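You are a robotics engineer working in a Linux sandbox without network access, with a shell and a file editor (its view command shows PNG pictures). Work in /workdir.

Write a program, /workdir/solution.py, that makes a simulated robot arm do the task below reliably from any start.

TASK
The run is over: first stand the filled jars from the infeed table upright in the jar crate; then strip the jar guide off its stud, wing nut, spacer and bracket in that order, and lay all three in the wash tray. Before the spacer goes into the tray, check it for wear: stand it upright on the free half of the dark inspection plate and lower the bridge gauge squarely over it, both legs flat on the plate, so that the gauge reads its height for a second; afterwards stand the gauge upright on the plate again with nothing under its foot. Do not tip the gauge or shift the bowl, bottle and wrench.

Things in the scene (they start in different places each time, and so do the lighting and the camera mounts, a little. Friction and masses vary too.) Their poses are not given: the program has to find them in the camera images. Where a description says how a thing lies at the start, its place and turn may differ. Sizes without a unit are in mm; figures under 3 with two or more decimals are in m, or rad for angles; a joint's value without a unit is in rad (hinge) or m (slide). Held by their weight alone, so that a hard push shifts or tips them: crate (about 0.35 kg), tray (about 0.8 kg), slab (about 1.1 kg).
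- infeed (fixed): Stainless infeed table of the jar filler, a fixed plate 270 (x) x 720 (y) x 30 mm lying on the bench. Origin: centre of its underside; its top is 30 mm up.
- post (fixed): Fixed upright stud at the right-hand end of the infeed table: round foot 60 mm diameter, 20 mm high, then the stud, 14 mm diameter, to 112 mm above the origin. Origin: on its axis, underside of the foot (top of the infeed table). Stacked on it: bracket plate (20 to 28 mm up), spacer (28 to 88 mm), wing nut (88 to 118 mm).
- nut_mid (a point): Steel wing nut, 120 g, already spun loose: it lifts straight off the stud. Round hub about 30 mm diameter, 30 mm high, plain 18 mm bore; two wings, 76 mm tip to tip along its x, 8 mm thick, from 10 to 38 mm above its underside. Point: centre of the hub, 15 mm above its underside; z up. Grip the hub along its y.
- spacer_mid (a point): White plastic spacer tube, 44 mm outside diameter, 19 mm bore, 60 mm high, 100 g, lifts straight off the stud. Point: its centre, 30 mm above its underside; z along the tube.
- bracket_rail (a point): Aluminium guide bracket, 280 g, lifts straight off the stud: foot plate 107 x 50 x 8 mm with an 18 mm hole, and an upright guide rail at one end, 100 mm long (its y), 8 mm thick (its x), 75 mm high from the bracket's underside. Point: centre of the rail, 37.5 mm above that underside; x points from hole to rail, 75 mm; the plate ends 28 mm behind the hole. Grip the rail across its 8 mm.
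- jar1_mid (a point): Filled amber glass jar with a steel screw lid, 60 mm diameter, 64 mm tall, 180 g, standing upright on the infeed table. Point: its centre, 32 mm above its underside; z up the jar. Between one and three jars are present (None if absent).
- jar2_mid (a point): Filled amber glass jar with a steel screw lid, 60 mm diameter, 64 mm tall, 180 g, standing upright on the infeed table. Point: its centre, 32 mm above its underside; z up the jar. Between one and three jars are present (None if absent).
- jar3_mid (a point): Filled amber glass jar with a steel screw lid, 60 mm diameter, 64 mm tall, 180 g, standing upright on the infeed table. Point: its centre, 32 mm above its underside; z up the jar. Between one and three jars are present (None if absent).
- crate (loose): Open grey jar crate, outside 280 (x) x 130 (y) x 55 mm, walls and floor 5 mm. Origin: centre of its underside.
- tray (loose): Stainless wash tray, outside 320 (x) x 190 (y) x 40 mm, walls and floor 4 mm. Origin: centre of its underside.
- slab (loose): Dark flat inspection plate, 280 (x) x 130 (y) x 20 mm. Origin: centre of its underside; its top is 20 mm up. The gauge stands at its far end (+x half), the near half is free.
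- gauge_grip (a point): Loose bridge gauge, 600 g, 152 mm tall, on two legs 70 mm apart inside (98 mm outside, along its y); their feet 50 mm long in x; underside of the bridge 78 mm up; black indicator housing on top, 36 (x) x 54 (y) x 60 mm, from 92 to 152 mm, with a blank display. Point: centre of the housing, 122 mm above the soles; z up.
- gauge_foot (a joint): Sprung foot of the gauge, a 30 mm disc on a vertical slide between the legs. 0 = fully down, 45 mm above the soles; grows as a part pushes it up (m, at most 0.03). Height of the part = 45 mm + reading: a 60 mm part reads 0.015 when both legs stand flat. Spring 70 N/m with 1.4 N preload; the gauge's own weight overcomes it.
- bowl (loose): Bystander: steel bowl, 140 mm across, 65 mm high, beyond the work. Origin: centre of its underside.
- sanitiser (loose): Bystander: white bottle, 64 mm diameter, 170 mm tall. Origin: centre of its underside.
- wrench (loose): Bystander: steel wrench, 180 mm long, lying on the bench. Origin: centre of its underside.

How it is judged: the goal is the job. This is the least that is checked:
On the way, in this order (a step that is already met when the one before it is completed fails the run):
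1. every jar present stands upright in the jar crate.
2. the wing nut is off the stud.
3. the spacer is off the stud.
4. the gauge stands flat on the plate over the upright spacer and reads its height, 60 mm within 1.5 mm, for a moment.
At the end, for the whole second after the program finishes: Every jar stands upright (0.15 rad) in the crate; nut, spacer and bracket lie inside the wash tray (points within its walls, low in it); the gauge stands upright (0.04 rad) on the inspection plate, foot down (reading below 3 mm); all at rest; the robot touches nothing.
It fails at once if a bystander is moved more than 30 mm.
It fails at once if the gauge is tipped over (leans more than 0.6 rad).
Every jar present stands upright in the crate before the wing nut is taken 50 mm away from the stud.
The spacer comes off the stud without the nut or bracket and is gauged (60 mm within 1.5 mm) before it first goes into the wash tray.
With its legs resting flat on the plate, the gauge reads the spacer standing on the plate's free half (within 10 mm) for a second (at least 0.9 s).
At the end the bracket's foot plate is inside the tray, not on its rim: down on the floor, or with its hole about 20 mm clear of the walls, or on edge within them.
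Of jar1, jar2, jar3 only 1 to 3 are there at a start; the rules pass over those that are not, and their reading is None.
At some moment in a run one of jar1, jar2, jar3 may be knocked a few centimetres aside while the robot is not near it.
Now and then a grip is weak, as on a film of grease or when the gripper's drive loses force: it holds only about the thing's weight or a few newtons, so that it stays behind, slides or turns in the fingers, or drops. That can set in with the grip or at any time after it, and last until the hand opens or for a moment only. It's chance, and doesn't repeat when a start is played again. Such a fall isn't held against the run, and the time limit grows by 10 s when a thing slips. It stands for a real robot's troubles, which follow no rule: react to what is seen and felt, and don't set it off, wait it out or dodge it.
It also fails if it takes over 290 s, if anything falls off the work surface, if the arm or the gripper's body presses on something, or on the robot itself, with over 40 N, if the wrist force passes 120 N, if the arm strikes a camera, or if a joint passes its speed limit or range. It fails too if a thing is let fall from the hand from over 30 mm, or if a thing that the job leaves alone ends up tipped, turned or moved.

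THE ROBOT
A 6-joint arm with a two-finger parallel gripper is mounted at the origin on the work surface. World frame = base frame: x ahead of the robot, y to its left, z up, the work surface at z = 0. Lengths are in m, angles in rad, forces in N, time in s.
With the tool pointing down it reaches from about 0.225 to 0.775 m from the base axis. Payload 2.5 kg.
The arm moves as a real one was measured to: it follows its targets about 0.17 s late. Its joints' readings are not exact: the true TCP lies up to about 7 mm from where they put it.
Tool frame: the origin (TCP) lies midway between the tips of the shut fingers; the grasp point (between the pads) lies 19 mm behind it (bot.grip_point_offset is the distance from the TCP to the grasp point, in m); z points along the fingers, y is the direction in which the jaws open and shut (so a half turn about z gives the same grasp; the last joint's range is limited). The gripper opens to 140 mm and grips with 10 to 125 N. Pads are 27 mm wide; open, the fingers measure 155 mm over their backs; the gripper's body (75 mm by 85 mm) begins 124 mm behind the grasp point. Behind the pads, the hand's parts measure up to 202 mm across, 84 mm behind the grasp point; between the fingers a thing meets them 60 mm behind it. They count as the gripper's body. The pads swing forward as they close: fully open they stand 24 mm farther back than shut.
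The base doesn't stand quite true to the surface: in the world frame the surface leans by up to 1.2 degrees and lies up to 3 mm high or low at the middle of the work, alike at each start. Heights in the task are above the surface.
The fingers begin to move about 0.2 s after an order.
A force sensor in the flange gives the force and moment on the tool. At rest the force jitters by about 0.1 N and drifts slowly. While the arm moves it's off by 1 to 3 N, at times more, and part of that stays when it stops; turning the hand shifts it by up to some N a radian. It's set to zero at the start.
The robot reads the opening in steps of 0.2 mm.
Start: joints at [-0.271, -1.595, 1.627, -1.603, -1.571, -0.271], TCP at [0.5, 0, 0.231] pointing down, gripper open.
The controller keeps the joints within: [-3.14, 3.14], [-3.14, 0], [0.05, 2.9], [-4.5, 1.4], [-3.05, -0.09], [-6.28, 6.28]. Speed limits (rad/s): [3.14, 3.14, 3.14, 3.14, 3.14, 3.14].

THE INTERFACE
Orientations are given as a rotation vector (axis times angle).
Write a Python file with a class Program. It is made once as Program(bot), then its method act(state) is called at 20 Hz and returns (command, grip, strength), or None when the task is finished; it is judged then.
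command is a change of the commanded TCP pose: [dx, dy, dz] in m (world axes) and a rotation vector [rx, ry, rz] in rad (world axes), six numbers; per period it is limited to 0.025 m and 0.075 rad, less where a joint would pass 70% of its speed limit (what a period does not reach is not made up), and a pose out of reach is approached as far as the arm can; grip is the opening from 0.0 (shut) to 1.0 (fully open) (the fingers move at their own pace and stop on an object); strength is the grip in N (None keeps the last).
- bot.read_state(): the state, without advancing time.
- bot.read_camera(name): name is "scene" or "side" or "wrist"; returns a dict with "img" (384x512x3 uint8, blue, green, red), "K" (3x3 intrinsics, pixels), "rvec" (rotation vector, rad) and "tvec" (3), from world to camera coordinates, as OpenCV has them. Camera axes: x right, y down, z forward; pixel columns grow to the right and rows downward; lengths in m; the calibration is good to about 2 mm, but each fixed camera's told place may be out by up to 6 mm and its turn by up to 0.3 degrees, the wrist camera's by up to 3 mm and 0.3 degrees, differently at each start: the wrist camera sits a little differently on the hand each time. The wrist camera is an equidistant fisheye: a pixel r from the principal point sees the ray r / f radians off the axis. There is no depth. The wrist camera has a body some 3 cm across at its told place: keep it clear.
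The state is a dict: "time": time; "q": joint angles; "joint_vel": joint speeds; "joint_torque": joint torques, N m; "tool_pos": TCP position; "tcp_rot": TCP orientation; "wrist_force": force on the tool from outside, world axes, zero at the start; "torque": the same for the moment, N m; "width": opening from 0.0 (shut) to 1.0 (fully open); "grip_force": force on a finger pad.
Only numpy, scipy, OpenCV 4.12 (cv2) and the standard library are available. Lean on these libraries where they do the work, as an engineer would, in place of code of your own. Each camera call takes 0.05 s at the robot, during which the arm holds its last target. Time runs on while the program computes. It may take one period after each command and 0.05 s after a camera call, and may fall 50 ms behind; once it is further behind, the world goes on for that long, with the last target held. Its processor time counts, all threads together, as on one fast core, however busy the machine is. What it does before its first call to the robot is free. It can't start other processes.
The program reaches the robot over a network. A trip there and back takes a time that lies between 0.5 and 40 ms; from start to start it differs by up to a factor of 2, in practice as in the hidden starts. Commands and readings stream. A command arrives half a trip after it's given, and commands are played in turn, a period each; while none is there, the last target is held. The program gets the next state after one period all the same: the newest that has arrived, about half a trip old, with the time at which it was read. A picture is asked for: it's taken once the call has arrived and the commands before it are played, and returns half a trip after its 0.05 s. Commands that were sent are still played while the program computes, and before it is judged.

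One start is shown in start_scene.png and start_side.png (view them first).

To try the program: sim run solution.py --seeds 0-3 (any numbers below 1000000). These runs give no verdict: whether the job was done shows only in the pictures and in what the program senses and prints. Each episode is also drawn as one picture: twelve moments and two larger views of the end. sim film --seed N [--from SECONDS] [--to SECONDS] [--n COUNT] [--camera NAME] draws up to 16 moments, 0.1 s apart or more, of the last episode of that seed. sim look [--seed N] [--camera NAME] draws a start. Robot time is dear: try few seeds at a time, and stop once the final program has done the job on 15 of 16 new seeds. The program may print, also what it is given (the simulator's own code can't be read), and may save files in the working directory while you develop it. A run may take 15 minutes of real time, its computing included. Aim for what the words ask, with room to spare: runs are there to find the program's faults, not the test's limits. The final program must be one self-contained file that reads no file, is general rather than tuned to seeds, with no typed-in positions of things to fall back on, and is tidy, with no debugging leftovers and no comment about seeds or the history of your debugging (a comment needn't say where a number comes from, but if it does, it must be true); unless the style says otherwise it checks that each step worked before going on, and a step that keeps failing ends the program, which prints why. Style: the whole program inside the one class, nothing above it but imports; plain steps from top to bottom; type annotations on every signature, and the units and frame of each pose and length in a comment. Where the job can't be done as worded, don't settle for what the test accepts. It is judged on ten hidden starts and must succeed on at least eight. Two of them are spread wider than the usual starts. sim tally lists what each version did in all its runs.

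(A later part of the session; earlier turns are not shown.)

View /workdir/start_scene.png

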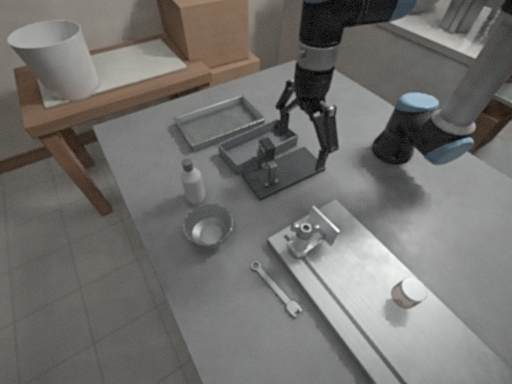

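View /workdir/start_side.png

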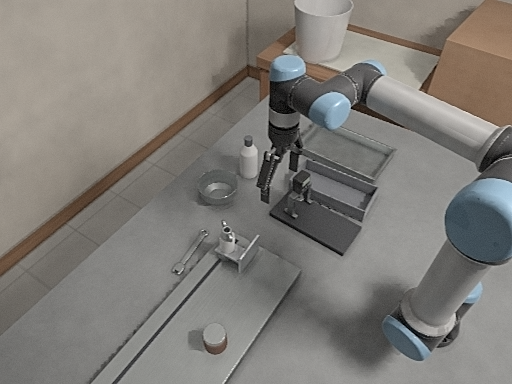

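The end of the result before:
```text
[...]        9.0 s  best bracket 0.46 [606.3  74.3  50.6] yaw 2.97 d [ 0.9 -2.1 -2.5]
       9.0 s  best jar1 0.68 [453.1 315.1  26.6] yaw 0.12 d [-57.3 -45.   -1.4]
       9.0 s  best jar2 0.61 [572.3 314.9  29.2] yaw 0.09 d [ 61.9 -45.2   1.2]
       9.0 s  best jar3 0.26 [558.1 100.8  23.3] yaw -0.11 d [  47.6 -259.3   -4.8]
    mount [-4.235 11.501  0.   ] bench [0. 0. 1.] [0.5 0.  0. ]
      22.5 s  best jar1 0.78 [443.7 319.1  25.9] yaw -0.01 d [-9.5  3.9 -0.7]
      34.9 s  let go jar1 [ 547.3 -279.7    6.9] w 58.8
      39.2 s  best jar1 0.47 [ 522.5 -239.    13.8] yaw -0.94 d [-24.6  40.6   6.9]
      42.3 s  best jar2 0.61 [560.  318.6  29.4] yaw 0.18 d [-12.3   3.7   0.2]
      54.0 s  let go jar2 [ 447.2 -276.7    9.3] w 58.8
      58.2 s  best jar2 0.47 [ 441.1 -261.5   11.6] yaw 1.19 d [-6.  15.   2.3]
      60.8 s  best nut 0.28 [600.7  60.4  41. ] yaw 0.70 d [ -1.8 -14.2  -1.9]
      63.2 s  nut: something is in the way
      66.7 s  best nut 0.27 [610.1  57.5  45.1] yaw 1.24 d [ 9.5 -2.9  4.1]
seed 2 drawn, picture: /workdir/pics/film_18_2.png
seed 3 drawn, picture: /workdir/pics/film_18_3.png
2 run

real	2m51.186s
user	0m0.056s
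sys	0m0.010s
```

```bash
cd /workdir; cat > off.py <<'E'
import pickle,glob,cv2,numpy as np,time,sys
np.set_printoptions(precision=3,suppress=True,linewidth=200)
cv2.setNumThreads(1)
from solution import Program
class B:
    def read_state(s): return dict(time=0,tool_pos=np.array([.5,0,.23]),tcp_rot=np.array([np.pi,0,0]),width=1,wrist_force=np.zeros(3))
def new(): return Program(B())
def load(i):
    D=pickle.load(open(glob.glob('d/r_*%s.pkl'%i)[0],'rb'))
    for v in D['V']:
        v['image']=cv2.GaussianBlur(np.log(v["raw"].astype(np.float32) + 25), (0, 0), 0.7); v['clear']=v['clear'].astype(np.float32)
    return D
def draw(P,w,things,sc=2):
    im=cv2.resize(w['raw'],None,fx=sc,fy=sc,interpolation=cv2.INTER_CUBIC)
    cs,_=cv2.findContours(cv2.resize(w['clear'],None,fx=sc,fy=sc).astype(np.uint8),0,1); cv2.drawContours(im,cs,-1,(0,0,255),1)
    for k,p in things:
        for u in P._project(w,P._edges(P._kind(k),p,P._camera(w)[:3,3])[0]): cv2.circle(im,tuple(np.rint((u+.5)*sc-.5).astype(int).tolist()),1 if sc>1 else 0,(0,255,0),-1)
    return im
def grid(o,n,f='pics/m.png'):
    o=o+[o[0]*0]*(-len(o)%n); cv2.imwrite(f,np.vstack([np.hstack(o[i:i+n]) for i in range(0,len(o),n)]))
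def log(D,a,b,k=1):
    for st,s,h,o,g,stack in D['L'][::k]:
        if a<=st['time']<=b: print('%.2f'%st['time'],(st['tool_pos']*1000).round(1),st['wrist_force'].round(1),st['torque'].round(2),'w%.1f g%.1f'%(st['width']*140,st['grip_force']),h,stack[-3:-1])
E
cat > t4.py <<'E'
from off import *
o=[]
for i in (411,412):
    D=load(i); P=new(); V=D['V']; nut=V[7]['things']['nut']
    for v in V[7:10]:
        s,p=P._fit('nut',[v],nut); print(s,(p-nut)[:3,3]*1000)
        o.append(draw(P,v,[('nut',nut)],1))
    for W in (V[7:10],V[4:10]):
        P.mount=np.eye(4);p=nut
        for _ in range(3):
            s,p=P._fit('nut',W,p,calibrate=True); print(' ',len(W),s,(p-nut)[:3,3]*1000,P.mount[:3,3]*1000)
    o+=[draw(P,v,[(v['held'],v['tool']@v['in_hand'])],1) for v in V if v['held']][:2]+[draw(P,V[-5],[],1)]
grid(o,3)
D=load(411); log(D,25,27.5,2); log(D,33,34.6)
E
python3 t4.py
```

View /workdir/pics/m.png

```text
0.46821037189118814 [ -3.717  -4.241 -33.916]
0.4580137212386325 [  3.394  -1.008 -20.196]
0.5751895911420405 [  3.316   0.534 -24.125]
  3 0.4982836729692916 [  0.952   0.506 -52.295] [-4.757  5.53   0.   ]
  3 0.47336473973456983 [  1.736   0.861 -88.323] [-7.642 10.458  0.   ]
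  3 0.46321339238345755 [   2.776    1.04  -115.948] [-9.046 14.633  0.   ]
  6 0.5013365162964734 [ 1.813  0.187 -1.957] [-0.808 -1.874  0.   ]
  6 0.5190304098138806 [ 2.107  0.37  -1.227] [-0.616 -2.208  0.   ]
  6 0.5246136356714517 [ 2.246  0.439 -0.871] [-0.523 -2.31   0.   ]
0.5325027021810537 [ -1.31   -3.844 -18.702]
0.5393264062810315 [ 0.179 -1.032 -7.358]
0.5411672507258276 [  1.158   3.148 -33.588]
  3 0.5076256707445131 [ -0.777  -1.15  -34.485] [-1.59   4.797  0.   ]
  3 0.4992110045137489 [ -2.929  -1.885 -78.272] [-4.235 11.501  0.   ]
  3 0.500957411426516 [ -3.269  -2.969 -96.218] [-4.448 13.478  0.   ]
  6 0.5197164587712774 [ 0.253 -1.042 -1.802] [ 0.338 -0.099  0.   ]
  6 0.5184586107121867 [ 0.161 -1.114 -1.93 ] [ 0.363 -0.075  0.   ]
  6 0.5187066139171864 [ 0.142 -1.135 -1.976] [ 0.375 -0.072  0.   ]
25.06 [404.9 318.8  87.5] [-0.2 -0.   0.1] [0.02 0.   0.  ] w82.1 g0.0 None ['_pick', '_move']
25.16 [404.9 318.9  81.9] [ 0.2 -0.  -0. ] [0.01 0.01 0.01] w82.1 g0.0 None ['_pick', '_move']
25.26 [404.9 318.8  76.1] [ 0.3 -0.2 -0.1] [0.01 0.   0.01] w82.1 g0.0 None ['_pick', '_move']
25.36 [404.9 318.8  70.3] [-0.5 -0.3  0. ] [ 0.01 -0.01 -0.  ] w82.1 g0.0 None ['_pick', '_move']
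25.46 [404.9 318.8  64.5] [-0.3 -0.2  0.3] [ 0.02  0.   -0.01] w82.1 g0.0 None ['_pick', '_move']
25.56 [404.9 318.8  58.8] [ 0.1 -0.6  0.6] [0.01 0.01 0.  ] w82.1 g0.0 None ['_pick', '_move']
25.66 [404.9 318.8  53.3] [ 0.2 -0.2  0.7] [ 0.02  0.01 -0.  ] w82.1 g0.0 None ['_pick', '_move']
25.76 [404.9 318.8  49. ] [ 0.5 -0.3  0.3] [ 0.01 -0.01 -0.  ] w82.1 g0.0 None ['_pick', '_move']
25.86 [404.8 318.8  46.4] [ 0.2 -0.3 -0.2] [ 0.01 -0.   -0.  ] w82.1 g0.0 None ['_pick', '_move']
25.96 [404.8 318.8  45.3] [ 0.2 -0.1  0.4] [0.   0.01 0.  ] w82.1 g0.0 None ['_pick', '_move']
26.06 [404.9 318.8  45. ] [0.2 0.1 0.2] [ 0.01 -0.01 -0.  ] w82.1 g0.0 None ['_pick', '_give_way']
26.16 [404.9 318.8  44.9] [ 0.1 -0.2  0.2] [0.01 0.   0.01] w82.1 g0.0 None ['_pick', '_give_way']
26.26 [404.9 318.8  44.9] [-0.4 -5.4  4.5] [-1.87  0.09 -0.03] w74.2 g2.4 None ['_pick', '_give_way']
26.36 [405.  318.9  45.1] [0.4 0.1 2. ] [-0.01 -0.01  0.  ] w59.5 g15.5 None ['_pick', '_give_way']
26.46 [405.  318.9  45.1] [0.  0.2 2. ] [ 0.08 -0.04  0.  ] w59.5 g15.4 None ['_pick', '_give_way']
26.56 [405.  318.9  45.1] [0.1 0.3 2.1] [ 0.1  -0.04  0.  ] w59.5 g15.4 None ['_pick', '_give_way']
26.66 [405.2 318.9  45.2] [0.1 0.1 3.3] [ 0.07 -0.01  0.  ] w58.8 g40.1 None ['_pick', '_give_way']
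26.76 [405.1 318.9  45.2] [0.5 0.4 3.7] [ 0.06 -0.04 -0.  ] w58.8 g40.1 None ['_pick', '_give_way']
26.86 [405.1 318.9  45.2] [-0.1  0.2  3.9] [ 0.06 -0.04  0.01] w58.8 g40.1 None ['_pick', '_give_way']
26.96 [405.1 318.9  45.2] [-0.2  0.3  3.7] [ 0.06 -0.04  0.01] w58.8 g40.1 None ['_pick', '_give_way']
27.06 [405.2 318.9  45.2] [0.1 0.4 3.6] [ 0.08 -0.07  0.01] w58.8 g40.1 jar1 ['_pick', '_give_way']
27.16 [404.7 318.7  46.1] [ 0.3 -0.  -2. ] [0.   0.03 0.  ] w58.8 g40.3 jar1 ['_pick', '_give_way']
27.39 [404.9 318.7  53.6] [-0.4  0.  -1.9] [0.02 0.01 0.  ] w58.8 g40.3 jar1 ['_carry', '_move']
27.49 [404.7 318.7  55. ] [ 0.4 -0.2 -2.2] [ 0.02  0.02 -0.02] w58.8 g40.3 jar1 ['_carry', '_move']
33.00 [ 592.1 -152.4   31.1] [ 0.2 -0.1 -1.2] [-0.01  0.01  0.  ] w58.8 g40.3 jar1 ['_set_down', '_set_down']
33.05 [ 592.1 -152.4   30.5] [-0.2 -0.2 -0.9] [-0.02  0.02  0.  ] w58.8 g40.3 jar1 ['_set_down', '_set_down']
33.10 [ 592.1 -152.4   30. ] [-0.6 -0.1 -1.4] [-0.02  0.01 -0.  ] w58.8 g40.3 jar1 ['_set_down', '_set_down']
33.15 [ 592.1 -152.4   29.6] [-0.2 -0.4 -1.2] [-0.01  0.01 -0.  ] w58.8 g40.3 jar1 ['_set_down', '_set_down']
33.20 [ 592.1 -152.4   29.1] [-0.  -0.1 -1.3] [-0.    0.02  0.  ] w58.8 g40.3 jar1 ['_set_down', '_set_down']
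33.25 [ 592.1 -152.4   28.6] [-0.1 -0.7 -1.5] [-0.02  0.02 -0.01] w58.8 g40.3 jar1 ['_set_down', '_set_down']
33.30 [ 592.1 -152.4   28.1] [ 0.1 -0.2 -1.3] [-0.01  0.   -0.01] w58.8 g40.3 jar1 ['_set_down', '_set_down']
33.35 [ 592.1 -152.4   27.6] [ 0.2 -0.3 -1.2] [-0.01  0.01  0.  ] w58.8 g40.3 jar1 ['_set_down', '_set_down']
33.40 [ 592.1 -152.4   27. ] [-0.3 -0.3 -1.4] [-0.01  0.01 -0.  ] w58.8 g40.3 jar1 ['_set_down', '_set_down']
33.45 [ 592.1 -152.4   26.5] [ 0.2 -0.3 -1.5] [-0.01  0.01  0.  ] w58.8 g40.3 jar1 ['_set_down', '_set_down']
33.50 [ 592.1 -152.4   26.1] [-0.3 -0.1 -1.2] [-0.02  0.01 -0.01] w58.8 g40.3 jar1 ['_set_down', '_set_down']
33.55 [ 592.1 -152.4   25.6] [-0.1  0.2 -1.1] [-0.01  0.01 -0.  ] w58.8 g40.3 jar1 ['_set_down', '_set_down']
33.60 [ 592.1 -152.4   25.1] [-0.7  0.7  2. ] [0.06 0.1  0.01] w58.8 g40.4 jar1 ['_halt', '_move']
33.65 [ 592.3 -152.5   24.9] [-1.6  1.1  8. ] [ 0.2   0.58 -0.03] w58.8 g40.9 jar1 ['_halt', '_move']
33.70 [ 592.4 -152.6   24.9] [-1.5  1.   6.9] [ 0.16  0.52 -0.03] w58.8 g40.9 jar1 ['_halt', '_move']
33.75 [ 592.4 -152.6   25. ] [ 0.1 -0.2  2.5] [-0.11  0.03  0.  ] w58.8 g40.6 jar1 ['_halt', '_move']
33.80 [ 592.3 -152.6   25. ] [ 0.6 -0.5  1.2] [-0.16 -0.16  0.02] w58.8 g40.5 jar1 ['_halt', '_move']
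33.85 [ 592.3 -152.5   25.1] [ 0.2 -0.2  0.5] [-0.13 -0.12  0.01] w58.8 g40.4 None ['_let_go', '_wait']
33.90 [ 592.2 -152.5   25.1] [ 0.3 -0.5  0.4] [-0.11 -0.1   0.01] w58.8 g40.4 None ['_let_go', '_wait']
33.95 [ 592.2 -152.5   25.1] [ 0.2 -0.6  0.3] [-0.1  -0.1   0.01] w58.8 g40.4 None ['_let_go', '_wait']
34.00 [ 592.2 -152.5   25.1] [ 0.2 -0.5 -0.1] [-0.1  -0.09  0.02] w58.8 g40.4 None ['_let_go', '_wait']
34.05 [ 592.1 -152.5   25.1] [ 0.3 -0.4 -0.1] [-0.09 -0.08 -0.  ] w58.8 g40.4 None ['_let_go', '_wait']
34.10 [ 592.1 -152.4   25. ] [ 0.1 -0.2  0.3] [-0.    0.02 -0.  ] w66.7 g0.0 None ['_let_go', '_wait']
34.15 [ 592.1 -152.4   25. ] [-0.1 -0.3  0.3] [-0.01  0.01 -0.01] w74.4 g0.0 None ['_let_go', '_wait']
34.20 [ 592.1 -152.4   25.1] [ 0.2 -0.3  0.1] [-0. -0.  0.] w74.7 g0.0 None ['_let_go', '_wait']
34.25 [ 592.1 -152.4   25.1] [ 0.1 -0.4  0.2] [-0.01 -0.01  0.  ] w74.9 g0.0 None ['_let_go', '_wait']
34.30 [ 592.1 -152.4   25.1] [ 0.1 -0.2  0. ] [-0. -0. -0.] w74.9 g0.0 None ['_let_go', '_wait']
34.35 [ 592.1 -152.4   25.1] [ 0.  -0.2  0.3] [-0.    0.01  0.  ] w74.9 g0.0 None ['_let_go', '_move']
34.40 [ 592.1 -152.4   25.1] [ 0.1 -0.2  0.1] [-0.01 -0.01  0.01] w74.9 g0.0 None ['_let_go', '_move']
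34.45 [ 592.  -152.4   25.3] [ 0.1 -0.3 -0.5] [-0. -0.  0.] w74.9 g0.0 None ['_let_go', '_move']
34.50 [ 592.  -152.4   26.3] [-0.  -0.2 -0.8] [-0.  0.  0.] w74.9 g0.0 None ['_let_go', '_move']
34.55 [ 591.9 -152.3   28.5] [-0.3  0.4 -1.1] [ 0.01  0.   -0.01] w74.9 g0.0 None ['_let_go', '_move']
34.60 [ 591.9 -152.3   32.4] [-0.3  0.2 -1. ] [-0.01 -0.   -0.  ] w74.9 g0.0 None ['_let_go', '_move']
```

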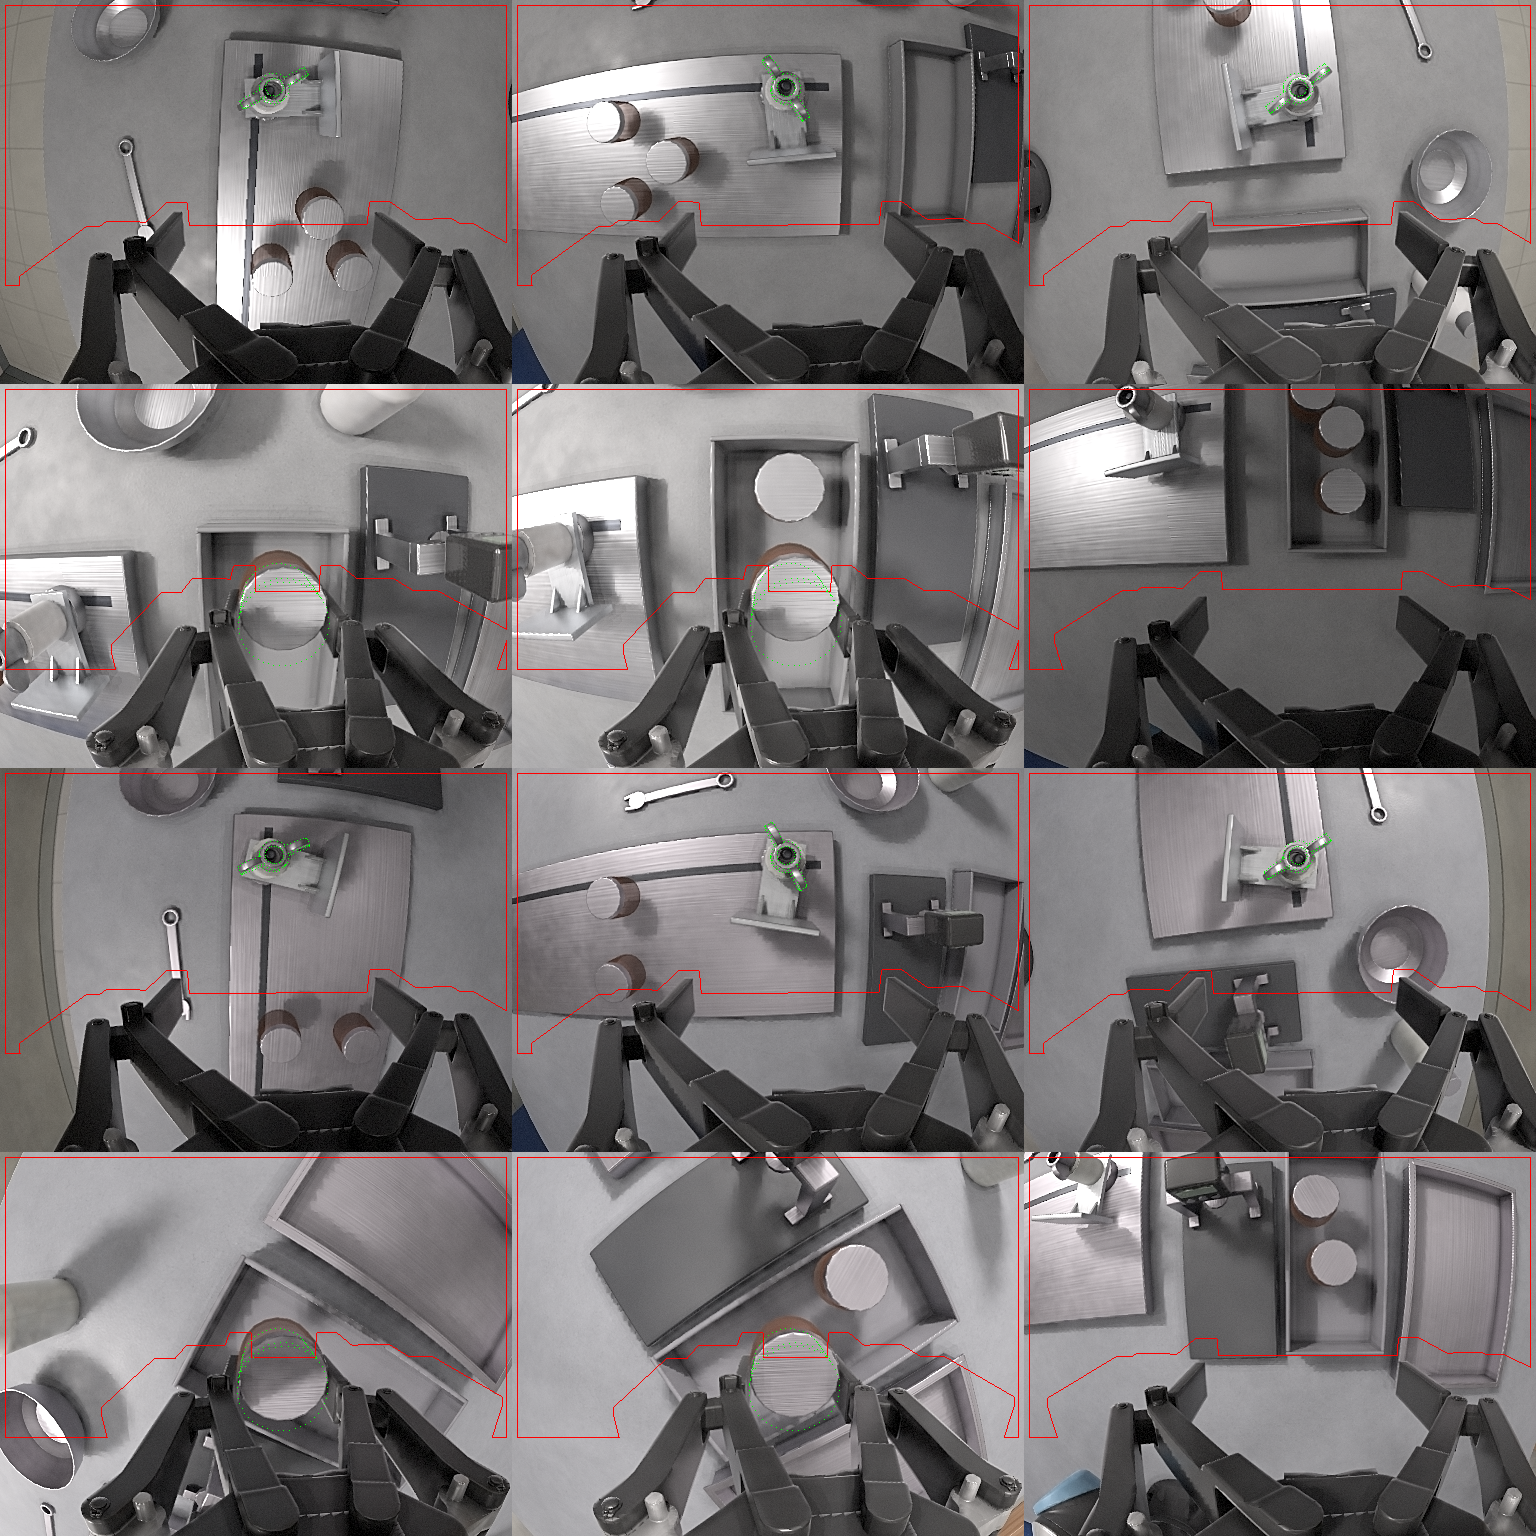

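```bash
cd /workdir; cat > ed.py <<'E'
import re
class S:
    def __init__(s): s.t=open('solution.py').read()
    def rep(s,a,b):
        assert s.t.count(a)==1,(s.t.count(a),a); s.t=s.t.replace(a,b)
    def between(s,a,b,new):
        i=s.t.index(a); j=s.t.index(b,i); s.t=s.t[:i]+new+s.t[j:]
    def save(s): open('solution.py','w').write(s.t)
E
cat > e1.py <<'E'
from ed import S
s=S()
s.between('    def _job(self)','    def _give_way','''    def _job(self) -> Steps:
        yield from self._survey()
        yield from self._calibrate()
        yield from self._crate_jars()
        yield from self._bring("nut", "tray")
        yield from self._bring("spacer", "slab")
        yield from self._gauge_spacer()
        yield from self._bring("spacer", "tray", look=False)
        yield from self._bring("bracket", "tray")

    def _survey(self) -> Steps:
        """Find everything in a sweep of pictures; search areas are (x, y) half sizes in m."""
        views = self.first_sweep = yield from self._sweep()
        right, left = views[:5], [views[0], *views[4:]]
        infeed = self._find("infeed", left, self._pose((0.5, 0.4, 0)), (0.22, 0.3))
        for name in ("tray", "crate", "slab"):
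            self._find(name, right, self._pose((0.52, -0.25, 0)), (0.24, 0.4))
        self._level_bench()
        infeed, slab = self.things["infeed"], self.things["slab"]
        self._find("gauge", right, slab @ self._pose((0.07, 0, self.FLOOR["slab"])), (0.08, 0.05))
        nut_height = self.FLOOR["infeed"] + self.ON_STUD["nut"]
        self._find("nut", left, infeed @ self._pose((0, -0.26, nut_height)), (0.14, 0.11))
        self._note_stack()
        self._find("bracket", left, self.things["post"] @ self._pose((0, 0, self.ON_STUD["bracket"])), (0.004, 0.004))
        if not self._find_jars(left):
            raise self.GiveUp("no jar is seen on the infeed table")

    def _level_bench(self) -> None:
        """Lay the bench frame through the undersides of the furniture."""
        places = np.array([self.things[name][:3, 3] for name in self.FURNITURE])  # base frame, m
        spread = places - places.mean(axis=0)
        # The furniture stands nearly in a row, so the slope across the row is damped.
        slope = np.linalg.solve(spread[:, :2].T @ spread[:, :2] + 0.05 * np.eye(2), spread[:, :2].T @ spread[:, 2])
        height = places[:, 2].mean() - places[:, :2].mean(axis=0) @ slope  # m, under the base
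        self.bench = self._pose((0, 0, height), (slope[1], -slope[0], 0))
        self.stance[:3] = self._apply(np.linalg.inv(self.bench), self.stance[:3])
        for name, place in zip(self.FURNITURE, self._apply(np.linalg.inv(self.bench), places)):
            self.things[name] = self._pose((*place[:2], 0), (0, 0, self._yaw(self.things[name])))

    def _note_stack(self) -> None:
        """Note the post and the spacer where they are under the wing nut."""
        self.things["post"] = self.things["nut"] @ self._pose((0, 0, -self.ON_STUD["nut"]))
        self.things["spacer"] = self.things["post"] @ self._pose((0, 0, self.ON_STUD["spacer"]))

    def _calibrate(self) -> Steps:
        """See the wing nut with the hand turned each way, which shows how the camera sits on it."""
        nut = self.things["nut"]
        views = self.first_sweep[4:]
        for yaw, behind in ((-1.5, 0.07), (0.0, 0.12), (1.5, 0.07)):  # rad; m from the TCP to the nut
            place = nut[:2, 3] - behind * np.array([np.cos(yaw), np.sin(yaw)])
            yield from self._travel([*place, self.TRAVEL_HEIGHT + 0.02, yaw, 0])
            views.append(self._picture())
        for _ in range(3):
            nut = self._fit("nut", views, nut, calibrate=True)[1]
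        if np.linalg.norm(self.mount[:3, 3]) > 0.008:
            raise self.GiveUp("the pictures of the wing nut do not agree")
        self.things["nut"] = nut
        self._note_stack()

    def _crate_jars(self) -> Steps:
        """Crate the jars, until all are seen in the crate and the infeed table is seen empty."""
        for _ in range(self.TRIES):
            for jar in sorted(self._jars(), key=lambda name: self.things[name][0, 3]):
                yield from self._bring(jar, "crate")
            views = yield from self._look(self._apply(self.things["infeed"], (0, -0.08, 0)), 0.3)
            if not self._find_jars(views) and all(self._is_in(jar, "crate") for jar in self._jars()):
                return
        raise self.GiveUp("jars keep turning up outside the crate")

    def _bring(self, name: str, goal: str, look: bool = True) -> Steps:
        """Put a thing in or on `goal`, and see that it is there."""
        if look:
            yield from self._locate(name)
        tries = 0
        while not self._is_in(name, goal):
            tries += 1
            if tries > self.TRIES:
                raise self.GiveUp(f"the {name} could not be brought to the {goal}")
            try:
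                yield from self._pick(name, upend=goal != "tray" and not self._stands(name))
                # What cannot be stood up from this grip is laid on the infeed table for a better one.
                target = self._choose_spot(goal if goal == "tray" or self._will_stand() else "infeed")
                yield from self._carry(target)
                yield from self._set_down(target)
            except RuntimeError as mishap:
                yield from self._recover(name, mishap)
            yield from self._locate(name)
        self._say(f"the {name} is at the {goal}")

    def _gauge_spacer(self) -> Steps:
        """Leave the gauge standing over the spacer, park it, and see that the spacer was under its foot."""
        yield from self._locate("gauge")
        for _ in range(self.TRIES):
            yield from self._shift_gauge(self._centre("spacer"), 0.006)
            foot = self.things["gauge"][:2, 3]  # bench frame, m
            yield from self._shift_gauge(self._apply(self.things["slab"], (0.07, 0, 0)), 0.010)
            yield from self._locate("spacer")
            if self._stands("spacer") and np.linalg.norm(self._centre("spacer")[:2] - foot) < 0.008:
                self._say("the spacer is gauged")
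                return
            yield from self._bring("spacer", "slab", look=False)
        raise self.GiveUp("the spacer does not stay under the gauge")

    def _shift_gauge(self, place: np.ndarray, tolerance: float) -> Steps:
        """Stand the gauge within `tolerance` m of a place on the plate (bench frame, m) and let go.

        It goes along the plate with its foot above the spacer and a leg on either side of it.
        It then stands by its own weight for the few seconds that the look at it takes.
        """
        slab = self.things["slab"]
        for _ in range(self.TRIES):
            try:
                yield from self._pick("gauge")
                target = np.r_[place[:2], self.FLOOR["slab"] + self.in_hand[2, 3], self._yaw(slab), 0]
                above = target + [0, 0, 0.04, 0, 0]
                in_line = above[:2] + slab[:2, 0] * ((self.stance - above)[:2] @ slab[:2, 0])
                yield from self._move([[*self.stance[:2], above[2], *self.stance[3:]],
                                       [*in_line, *above[2:]], above], 0.1)
                yield from self._set_down(target)
            except RuntimeError as mishap:
                yield from self._recover("gauge", mishap)
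            yield from self._locate("gauge")
            gauge = self.things["gauge"]
            square = abs(self._half_turn(self._yaw(gauge) - self._yaw(slab))) < 0.15
            if square and self._stands("gauge") and np.linalg.norm(gauge[:2, 3] - place[:2]) < tolerance:
                return
        raise self.GiveUp("the gauge could not be stood in its place")

    def _recover(self, name: str, mishap: RuntimeError) -> Steps:
        """After a mishap, put down whatever is still held and clear the hand away."""
        self._say(f"{name}: {mishap}")
        if self.held:
            yield from self._feel_down(-0.005)
        yield from self._let_go()

    # --------------------------------------------------------- where things are

    @staticmethod
    def _kind(name: str) -> str:
        return name.rstrip("0123456789")

    def _jars(self) -> list[str]:
        return [name for name in self.things if self._kind(name) == "jar"]

    def _centre(self, name: str) -> np.ndarray:
        """Middle of a thing's bounding box (bench frame, m)."""
        return self._apply(self.things[name], self.models[self._kind(name)]["centre"])

    def _stands(self, name: str) -> bool:
        return self.things[name][2, 2] > 0.99

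    def _will_stand(self) -> bool:
        """Whether the held thing is about upright once the hand has leant over to the other side."""
        return (self._tool(self.stance * [1, 1, 1, 1, -1]) @ self.in_hand)[2, 2] > 0.85

    def _is_in(self, name: str, goal: str) -> bool:
        """Whether a thing was last seen as it should be in or on `goal`."""
        pose = np.linalg.inv(self.things[goal]) @ self.things[name]  # goal's frame, m
        points = self._apply(pose, self.models[self._kind(name)]["points"])
        inside = (np.abs(points[:, :2]) < self.models[goal]["parts"][0].max(axis=0)[:2]).all()
        down = points[:, 2].min() < self.FLOOR[goal] + 0.010
        if goal == "slab":
            inside = -0.105 < pose[0, 3] < -0.03 and abs(pose[1, 3]) < 0.010
        return bool(inside and down and (goal == "tray" or self._stands(name)))

    def _floor(self, place: np.ndarray) -> float:
        """Height (m) of what a thing would rest on at a place (bench frame, m)."""
        for name, height in self.FLOOR.items():
            local = self._apply(np.linalg.inv(self.things[name]), (*place[:2], 0))
            if (np.abs(local) < self.models[name]["parts"][0].max(axis=0))[:2].all():
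                return height
        return 0.0

    def _resting(self, kind: str, attitude: np.ndarray, place: np.ndarray) -> np.ndarray:
        """Pose (bench frame, m) of a thing turned like `attitude` that rests with its middle over `place`."""
        model = self.models[kind]
        middle, lowest = self._apply(attitude, model["centre"]), self._apply(attitude, model["points"])[:, 2].min()
        return self._pose((*(place[:2] - middle[:2]), self._floor(place) - lowest)) @ attitude

    def _sweep(self) -> Steps:
        """Pictures from high up that cover the arm's reach ahead, its right side first."""
        views = []
        for x, y in ((0.52, -0.12), (0.50, -0.32), (0.38, -0.42), (0.39, -0.18), (0.40, 0.05),
                     (0.43, 0.42), (0.50, 0.22)):  # TCP, base frame, m
            yield from self._travel([*self._apply(np.linalg.inv(self.bench), (x, y, 0.36)), 0, 0])
            views.append(self._picture())
        return views

    def _look(self, place: np.ndarray, height: float = TRAVEL_HEIGHT) -> Steps:
        """Two pictures of a place (bench frame, m), one from either side, with the TCP `height` m up."""
        views = []
        for side in sorted((-0.075, 0.075), key=lambda y: abs(place[1] + y - self.stance[1])):
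            spot = place[:2] + [-0.075, side - 0.017]  # TCP, bench frame, m; the camera sits ahead of it
            spot *= np.clip(np.linalg.norm(spot), 0.27, 0.72) / np.linalg.norm(spot)
            yield from self._travel([*spot, height, 0, 0])
            views.append(self._picture())
        return views

    def _find(self, name: str, views: list[dict], rest: np.ndarray, reach: Sequence[float]) -> None:
        """Note where a thing is that must be within `reach` (x, y in m) of `rest` (bench frame)."""
        score, self.things[name] = self._best(name, views, rest, reach)
        if score < 0.25:
            raise self.GiveUp(f"the {name} is not seen")

    def _find_jars(self, views: list[dict]) -> bool:
        """Note jars on the infeed table that are not known yet; returns whether there were any."""
        known = len(self._jars())
        table = self.things["infeed"] @ self._pose((0, 0, self.FLOOR["infeed"]))
        for number in range(known + 1, 4):
            score, pose = self._best(f"jar{number}", views, table, (0.17, 0.36))
            if score < self.SURE["jar"]:
                break
            self.things[f"jar{number}"] = pose
        return len(self._jars()) > known

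    def _locate(self, name: str) -> Steps:
        """Look at a thing, and at jars next to it, afresh; hunt for it if it is not as expected."""
        views = yield from self._look(self._centre(name))
        seen = self._refresh(name, views)
        for jar in self._jars():
            if jar != name and np.linalg.norm(self._centre(jar) - self._centre(name)) < 0.14:
                self._refresh(jar, views)
        if not seen:
            yield from self._hunt(name)

    def _refresh(self, name: str, views: list[dict]) -> bool:
        """Update a thing's pose if it shows at or near its last place, the same way up."""
        for reach in (0.012, 0.08):  # m
            score, pose = self._best(name, views, self.things[name], (reach, reach))
            if score > self.SURE[self._kind(name)]:
                self.things[name] = pose
                return True
        return False

    def _hunt(self, name: str) -> Steps:
        """Find a fallen thing, any way up, by the edges that are new since the first sweep."""
        self._say(f"looking for the {name}")
        for _ in range(2):
            views = yield from self._sweep()
            for view, before in zip(views, self.first_sweep):
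                view["new"] = self._new_edges(name, view, before)
            places = [self._centre(name), *self._changed_places(views)]
            self.things[name] = self._best_any_way_up(name, views, places, 0.05)[1]
            views = yield from self._look(self._centre(name))
            score, self.things[name] = self._best_any_way_up(name, views, [self._centre(name)], 0.03)
            if score > 0.75 * self.SURE[self._kind(name)]:
                return
        raise self.GiveUp(f"the {name} is lost")

    def _best_any_way_up(self, name: str, views: list[dict], places: list[np.ndarray],
                         reach: float) -> tuple[float, np.ndarray]:
        """Best (score, pose) of a thing within `reach` m of any of the places (bench frame, m)."""
        kind = self._kind(name)
        rests = [self._resting(kind, self._pose(turn=turn), place) for turn in self.WAYS_UP[kind] for place in places]
        return max((self._best(name, views, rest, (reach, reach)) for rest in rests), key=lambda found: found[0])

    def _best(self, name: str, views: list[dict], rest: np.ndarray,
              reach: Sequence[float]) -> tuple[float, np.ndarray]:
        """Best (score, pose) of a thing within `reach` (x, y in m) of `rest` (bench frame), the same way up."""
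        kind, found = self._kind(name), [(0.0, rest)]
        for guess in self._search(kind, views, rest, reach, 6 if max(reach) > 0.06 else 2):
            if not self._taken(name, guess):
                score, pose = self._fit(kind, views, guess, lean=rest[2, 2] < 0.99)
                off_height = max(0.0, abs(pose[2, 3] - rest[2, 3]) - 0.008)  # m
                found.append((score - 20 * off_height, pose))
        score, pose = max(found, key=lambda entry: entry[0])
        return score, self._lid_end(views, pose) if kind == "jar" else pose

    def _taken(self, name: str, pose: np.ndarray) -> bool:
        """Whether something that could be mistaken for the thing is known to be at a pose (bench frame, m)."""
        middle = self._apply(pose, self.models[self._kind(name)]["centre"])
        if name in self.FURNITURE:
            rivals, apart = self.FURNITURE, 0.11
        else:
            rivals, apart = self._jars() + ["post"] * (self._kind(name) == "jar"), 0.045
        return any(np.linalg.norm((self._centre(rival) - middle)[:2]) < apart
                   for rival in rivals if rival != name and rival in self.things)

    # ---------------------------------------------------------------- handling

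    def _grasps(self, name: str, upend: bool) -> list[tuple[np.ndarray, float]]:
        """Ways to grip a thing as it lies: (stance, width between the pads in m).

        With `upend` these include the hand leaning 45 degrees, so that leaning back turns the thing up.
        """
        kind, pose = self._kind(name), self.things[name]
        points = self._apply(pose, self.models[kind]["points"])
        grasps = []
        for middle, axis, width, depth in self.HOLDS[kind]:
            middle = self._apply(pose, middle)
            if axis is None and abs(pose[2, 2]) > 0.95:
                yaws = np.linspace(-np.pi / 2, np.pi / 2, 19)
            elif axis is None:
                yaws = [np.arctan2(pose[1, 2], pose[0, 2])]
            elif abs(pose[2, axis]) < 0.72:
                yaws = [np.arctan2(pose[1, axis], pose[0, axis]) + np.pi / 2]
            else:
                continue
            for yaw in map(self._half_turn, yaws):
                tips = max(middle[2] - depth, points[:, 2].min() + 0.007, points[:, 2].max() - 0.055)
                grasps.append((np.r_[middle[:2], tips - self._setback(width), yaw, 0], width))
                for tilt in (-np.pi / 4, np.pi / 4) if upend and axis is None else ():
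                    fingers = self._tool([0, 0, 0, yaw, tilt])[:3, 2]
                    if fingers @ pose[:3, 2] < 0 or pose[2, 2] < -0.95:
                        grasps.append((np.r_[middle + 0.2 * width * fingers, yaw, tilt], width))
        return [grasp for grasp in grasps if self._reaches(grasp[0])]

    def _pick(self, name: str, upend: bool = False) -> Steps:
        """Grip a thing where the hand has most room, and lift it clear of what it rests on."""
        terrain, options = self._terrain(name), []
        for (grasp, width), play in product(self._grasps(name, upend), (0.022, 0.012)):  # play: m of spare opening
            room = self._hand_room(grasp, width + play, terrain)
            merit = min(room, 0.015) + 0.4 * play - 0.002 * abs(grasp[3]) + 0.02 * (grasp[4] != 0 and room > 0.003)
            if room > -0.006:
                options.append((merit, grasp, width, play))
        if not options:
            raise self.GiveUp(f"the {name} lies where the hand cannot get at it")
        _, grasp, width, play = max(options, key=lambda option: option[0])
        self.opening, self.strength = width + play, 15.0
        yield from self._travel(grasp + [0, 0, 0.055, 0, 0])
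        yield from self._move([grasp], 0.055, limit=8.0)
        unloaded = self.state["wrist_force"]
        self.opening = 0.0
        yield from self._give_way(unloaded, 0.0, 10)
        self.strength = self.STRENGTH[self._kind(name)]
        yield from self._give_way(unloaded, 0.0, 6)
        if not max(width - 0.007, 0.003) < self._width() < width + 0.009:
            raise RuntimeError(f"the fingers shut to {1000 * self._width():.0f} mm")
        self.held, self.held_width = name, self._width()
        self.in_hand = np.linalg.inv(self._tool(grasp)) @ self.things[name]
        rise = 0.01  # m
        if name in self.ON_STUD and np.linalg.norm((self.things[name] - self.things["post"])[:2, 3]) < 0.012:
            rise += self.STUD_TOP - self.ON_STUD[name]
        yield from self._give_way(unloaded, rise, int(rise / 0.003) + 1)

''')
s.rep('infeed = self._find("infeed"','self._find("infeed"')
s.between('    def _choose_spot','    def _carry','''    def _choose_spot(self, goal: str) -> np.ndarray:
        """Stance that sets the held thing down in `goal`, with room for it and for the hand."""
        kind, base, terrain = self._kind(self.held), self.things[goal], self._terrain(self.held)
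        model, floor, tilt = self.models[kind], self.FLOOR[goal], -self.stance[4]
        room = ndimage.distance_transform_edt(np.abs(terrain - floor) < 0.002) * self.MAP_CELL
        spots = np.array(list(product(np.arange(-0.128, 0.13, 0.004), np.arange(-0.06, 0.061, 0.006), [0])))
        places = self._apply(base, spots)[:, :2]  # from the goal's frame to the bench frame, m
        away = 0.03 * np.abs(spots[:, 0] - self.WISH.get((kind, goal), 0.0)) + 0.3 * np.abs(spots[:, 1])
        options = []
        for turn in np.radians(np.arange(-180, 180, 15) if tilt else np.arange(-90, 91, 15)):
            yaw = self._yaw(base) + turn
            hanging = self._tool([0, 0, 0, yaw, tilt]) @ self.in_hand
            points, middle = self._apply(hanging, model["points"]), self._apply(hanging, model["centre"])
            gaps = self._on_map(room, places[:, None] + (points - middle)[::3, :2]).min(axis=1)
            merit = gaps.clip(0, 0.022) + 3 * gaps.clip(0, 0.008) - away
            merit -= 0.001 * abs(yaw) + 0.0012 * abs(yaw - self.stance[3])
            if goal == "infeed":
                merit += 0.02 * abs(hanging[1, 2])  # lying across the arm, the hand can lean to either end
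            for i in np.argsort(-merit)[:4]:
                stance = np.r_[places[i] - middle[:2], floor - points[:, 2].min(), yaw, tilt]
                if self._reaches(stance):
                    hand = self._hand_room(stance, self.held_width + 0.016, terrain)
                    options.append((merit[i] + min(hand, 0.012) + 3 * min(hand, 0.003), stance))
        if not options:
            raise RuntimeError(f"no place at the {goal} is in reach")
        return max(options, key=lambda option: option[0])[1]

''')
s.between('    def _set_down','    def _let_go','''    def _set_down(self, target: np.ndarray) -> Steps:
        """Lower the held thing to about the stance `target` until it is felt to stand, and let go."""
        if self.stance[2] > target[2] + 0.04:
            yield from self._move([target + [0, 0, 0.035, 0, 0]], 0.12)
        yield from self._feel_down(target[2] - 0.015)
        yield from self._let_go()

    def _feel_down(self, lowest: float) -> Steps:
        """Go down until the held thing is borne, slowest near the TCP height `lowest` (bench frame, m)."""
        hanging = self.state["wrist_force"][2]
        borne = 6.0 if self.held == "gauge" else 3.0  # N; the gauge's sprung foot gives up to 3.5 N
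        while self.state["wrist_force"][2] - hanging < borne:
            if self.stance[2] < lowest:
                raise RuntimeError("no ground is felt under it")
            speed = 0.028 if self.stance[2] > lowest + 0.019 else 0.010  # m/s
            yield from self._order(self.stance - [0, 0, speed * self.PERIOD, 0, 0])
        yield from self._halt()

''')
s.rep('''            self.things[self.held] = self._tool(self.stance) @ self.in_hand
        self.held, self.opening = None, min(''','''            self._note_release()
        self.opening = min(''')
s.rep('''    # ------------------------------------------------------------------ motion
''','''    def _note_release(self) -> None:
        """Expect the thing that leaves the hand straight below it."""
        name, self.held = self.held, None
        kind, pose = self._kind(name), self._measured_tool() @ self.in_hand
        attitude = self._turn(self._yaw(pose)) if pose[2, 2] > 0.85 else pose
        if np.linalg.norm((pose - self.things[name])[:2, 3]) > 0.008:
            self.things[name] = self._resting(kind, attitude, self._apply(pose, self.models[kind]["centre"]))

    # ------------------------------------------------------------------ motion
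''')
s.rep('''            self.things[self.held] = self._measured_tool() @ self.in_hand
            self.held = None
''','''            self._note_release()
''')
s.rep('''    def _width(self)''','''    def _reaches(self, stance: np.ndarray) -> bool:
        """Whether both the TCP and the wrist behind it are within the arm's reach at a stance."""
        radii = np.linalg.norm(self._apply(self._tool(stance), [(0, 0, 0), (0, 0, -0.35)])[:, :2], axis=1)  # m
        return bool(radii.min() > (0.33 if stance[4] else 0.23) and radii.max() < 0.775)

    def _width(self)''')
s.rep('''    STRENGTH =''','''    STUD_TOP = 0.112  # m above the post's origin
    TRIES = 5
    # Match score above which a thing counts as seen.
    SURE = {"jar": 0.42, "nut": 0.36, "spacer": 0.36, "bracket": 0.34, "gauge": 0.34}
    # Preferred place of a thing's middle along its goal's x axis, m from the goal's centre.
    WISH = {("jar", "crate"): 0.088, ("spacer", "slab"): -0.068, ("nut", "tray"): 0.10,
            ("spacer", "tray"): 0.028, ("bracket", "tray"): -0.08}
    # Holds: middle (thing's frame, m); the thing's axis along which the jaws close, or None for
    # across a cylinder; width there (m); how far the fingertips go below the middle (m).
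    HOLDS = {"jar": [((0, 0, 0.032), None, 0.060, 0.012), ((0, 0, 0.032), 2, 0.064, 0.012)],
             "spacer": [((0, 0, 0.030), None, 0.044, 0.012), ((0, 0, 0.030), 2, 0.060, 0.012)],
             "nut": [((0, 0, 0.015), 1, 0.030, 0.008), ((0, 0, 0.015), 2, 0.030, 0.008)],
             "bracket": [((0.075, 0, 0.045), 0, 0.008, 0.012), ((0.015, 0, 0.004), 2, 0.008, 0.012)],
             "gauge": [((0, 0, 0.122), 1, 0.054, 0.018)]}
    # Ways in which a thing can come to rest, as rotation vectors (rad) from upright.
    WAYS_UP = {"jar": [(0, 0, 0), (1.57, 0, 0)], "spacer": [(0, 0, 0), (1.57, 0, 0)], "gauge": [(0, 0, 0)],
               "nut": [(0, 0, 0), (1.57, 0, 0), (2.6, 0, 0), (3.14, 0, 0), (0, 0.6, 0)],
               "bracket": [(0, 0, 0), (0, 1.57, 0), (1.56, -0.2, 0.2), (-1.56, -0.2, -0.2), (0, -2.49, 0)]}
    STRENGTH =''')
s.rep('''        self.held: str''','''        self.first_sweep: list[dict] = []
        self.held: str''')
s.between('        clear[1:290','    def _camera(','''        clear[1:270, 1:-1] = 1  # the rows below show little but the gripper
        for box in self._hand_boxes(self._width())[:4]:
            self._blank(clear, view, self._apply(self._measured_tool(), self._box(*box.T)))
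        return {**view, "clear": cv2.erode(clear, np.ones((9, 9), np.uint8)), "new": np.ones_like(clear)}

    def _blank(self, mask: np.ndarray, view: dict, corners: np.ndarray) -> None:
        """Zero a view's mask over a convex body (corners in the bench frame, m)."""
        cv2.fillConvexPoly(mask, cv2.convexHull(self._project(view, corners).astype(np.int32)), 0)

    def _new_edges(self, name: str, view: dict, before: dict) -> np.ndarray:
        """Mask of edges that neither an earlier view from the same place nor the other things explain."""
        rows, columns = np.indices(view["clear"].shape)
        angles = (np.dstack([columns, rows]) - view["K"][:2, 2]) / view["K"][0, 0]  # rad off the axis
        off_axis = np.linalg.norm(angles, axis=2, keepdims=True)
        rays = np.dstack([angles * np.sinc(off_axis / np.pi), np.cos(off_axis)])
        old = self._sample(before["image"], self._project(before, self._apply(self._camera(view), 0.6 * rays)))
        slopes = [np.hypot(*np.gradient(image, axis=(0, 1))).mean(axis=2)
                  for image in (view["image"], view["image"] - old)]
        new = cv2.dilate((np.minimum(*slopes) > self.FAINT_EDGE).astype(np.float32), None)
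        open_ground = np.ones_like(new)
        for other in self.things.keys() - {name, *self.FURNITURE}:
            for part in self.models[self._kind(other)]["parts"]:
                self._blank(open_ground, view, self._apply(self.things[other], part))
        return new * cv2.erode(open_ground, None, iterations=3)

    def _changed_places(self, views: list[dict]) -> list[np.ndarray]:
        """The three places (bench frame, m) where the views show the most new edges."""
        cells = np.moveaxis(np.indices(self.MAP_SHAPE), 0, -1)
        grid = np.dstack([cells * self.MAP_CELL + self.MAP_CORNER, np.full(self.MAP_SHAPE, 0.04)])
        votes, count = 0.0, 1.0
        for view in views:
            pixels = self._project(view, grid)
            votes = votes + self._sample(view["new"] * view["clear"], pixels)
            count = count + self._sample(view["clear"], pixels)
        change = ndimage.gaussian_filter(votes / count, 5)
        change[np.abs(np.linalg.norm(grid[..., :2], axis=2) - 0.51) > 0.3] = 0  # out of reach
        return [grid[i, j] for i, j in self._peaks(change, 25, 3)]

    @staticmethod
    def _peaks(values: np.ndarray, size: int, count: int) -> np.ndarray:
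        """Cells of the highest local maxima, each the highest in a window of `size` cells."""
        peaks = np.argwhere(values == ndimage.maximum_filter(values, size))
        return peaks[np.argsort(-values[tuple(peaks.T)])[:count]]

    def _lid_end(self, views: list[dict], pose: np.ndarray) -> np.ndarray:
        """A jar's pose (bench frame, m), turned end for end if amber shows where its lid should be."""
        upper_side = 0.029 * (np.array([0, 0, 1]) - pose[2, 2] * pose[:3, 2])
        ends = self._apply(pose, [(0, 0, 0.060), (0, 0, 0.004)]) + upper_side
        colours = np.mean([self._sample(view["image"], self._project(view, ends[None]))[0]
                           - np.median(view["image"][::8, ::8], axis=(0, 1)) for view in views], axis=0)
        lid, foot = colours[:, 2] - colours[:, 0]  # log of red over blue
        return pose @ self._pose((0, 0, 0.064), (np.pi, 0, 0)) if lid > max(0.1, 0.7 * foot) else pose

''')
s.rep('''            total += seen * (edge''','''            edge *= self._sample(view["new"], pixels)[..., None]
            total += seen * (edge''')
s.rep('''[:, 6:11].max(axis=1)
''','''[:, 6:11].max(axis=1)
        strength *= self._sample(view["new"], pixels[None])[0]
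''')
s.rep('''        points = points - [*rest[:2, 3], 0]
''','''        middle = self._apply(rest, self.models[kind]["centre"]) * [1, 1, 0]
        points = points - middle
''')
s.rep('rest[i, 3] + cell','middle[i] + cell')
s.between('        peaks = np.argwhere(best ==','    def _match','''        return [self._pose((xs[i + half], ys[j + half], 0), (0, 0, yaws[which[i, j]])) @ self._pose(-middle) @ rest
                for i, j in self._peaks(best, 9, count)]

''')
s.rep('(0.004, 0.004))','(0.055, 0.03))')
s.rep('np.zeros((275, 500), np.float32)','np.zeros(self.MAP_SHAPE, np.float32)')
s.rep('''    MAP_CORNER =''','''    MAP_SHAPE = (275, 500)  # cells along x and y
    MAP_CORNER =''')
s.save()
E
python3 e1.py; cat > t4.py <<'E'
from off import *
from itertools import product
DD=[load(i)['V'] for i in (411,412)]
P=new()
for hub,bore,rx,cx,th in [(15,9,14,24,4),(14.3,9,14,24,4),(14.3,9.5,14,24,4),(14.3,9,12,25,4),(14.3,9,12,25,3.3),(14.3,9,13,24,3.5),(14.3,9,12,26,4),(14,9,12,25,4),(14.6,9,12,25,4)]:
    P.models['nut']=P._model([P._drum(hub,(0,30)),P._drum(bore,(0,30))]+[P._drum(14,(-th,th))[:,[0,2,1]]*[rx/14,1,1]+[s*cx,0,24] for s in(-1,1)],3,np.pi)
    r=[]
    for V in DD:
        nut=V[7]['things']['nut']
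        for v in V[7:10]:
            s,p=P._fit('nut',[v],nut); r.append((s,(p-nut)[2,3]*1000))
    print(hub,bore,rx,cx,th,np.mean(r,0),[round(P._fit('nut',V[4:7],V[7]['things']['nut'])[0],3) for V in DD])
E
python3 t4.py
```

```text
Traceback (most recent call last):
  File "/workdir/t4.py", line 11, in <module>
    s,p=P._fit('nut',[v],nut); r.append((s,(p-nut)[2,3]*1000))
        ~~~~~~^^^^^^^^^^^^^^^
  File "/workdir/solution.py", line 825, in _fit
    rows = np.vstack([self._match(kind, pose, view, spread) for view in views])
                      ~~~~~~~~~~~^^^^^^^^^^^^^^^^^^^^^^^^^^
  File "/workdir/solution.py", line 810, in _match
    strength *= self._sample(view["new"], pixels[None])[0]
                             ~~~~^^^^^^^
KeyError: 'new'
```

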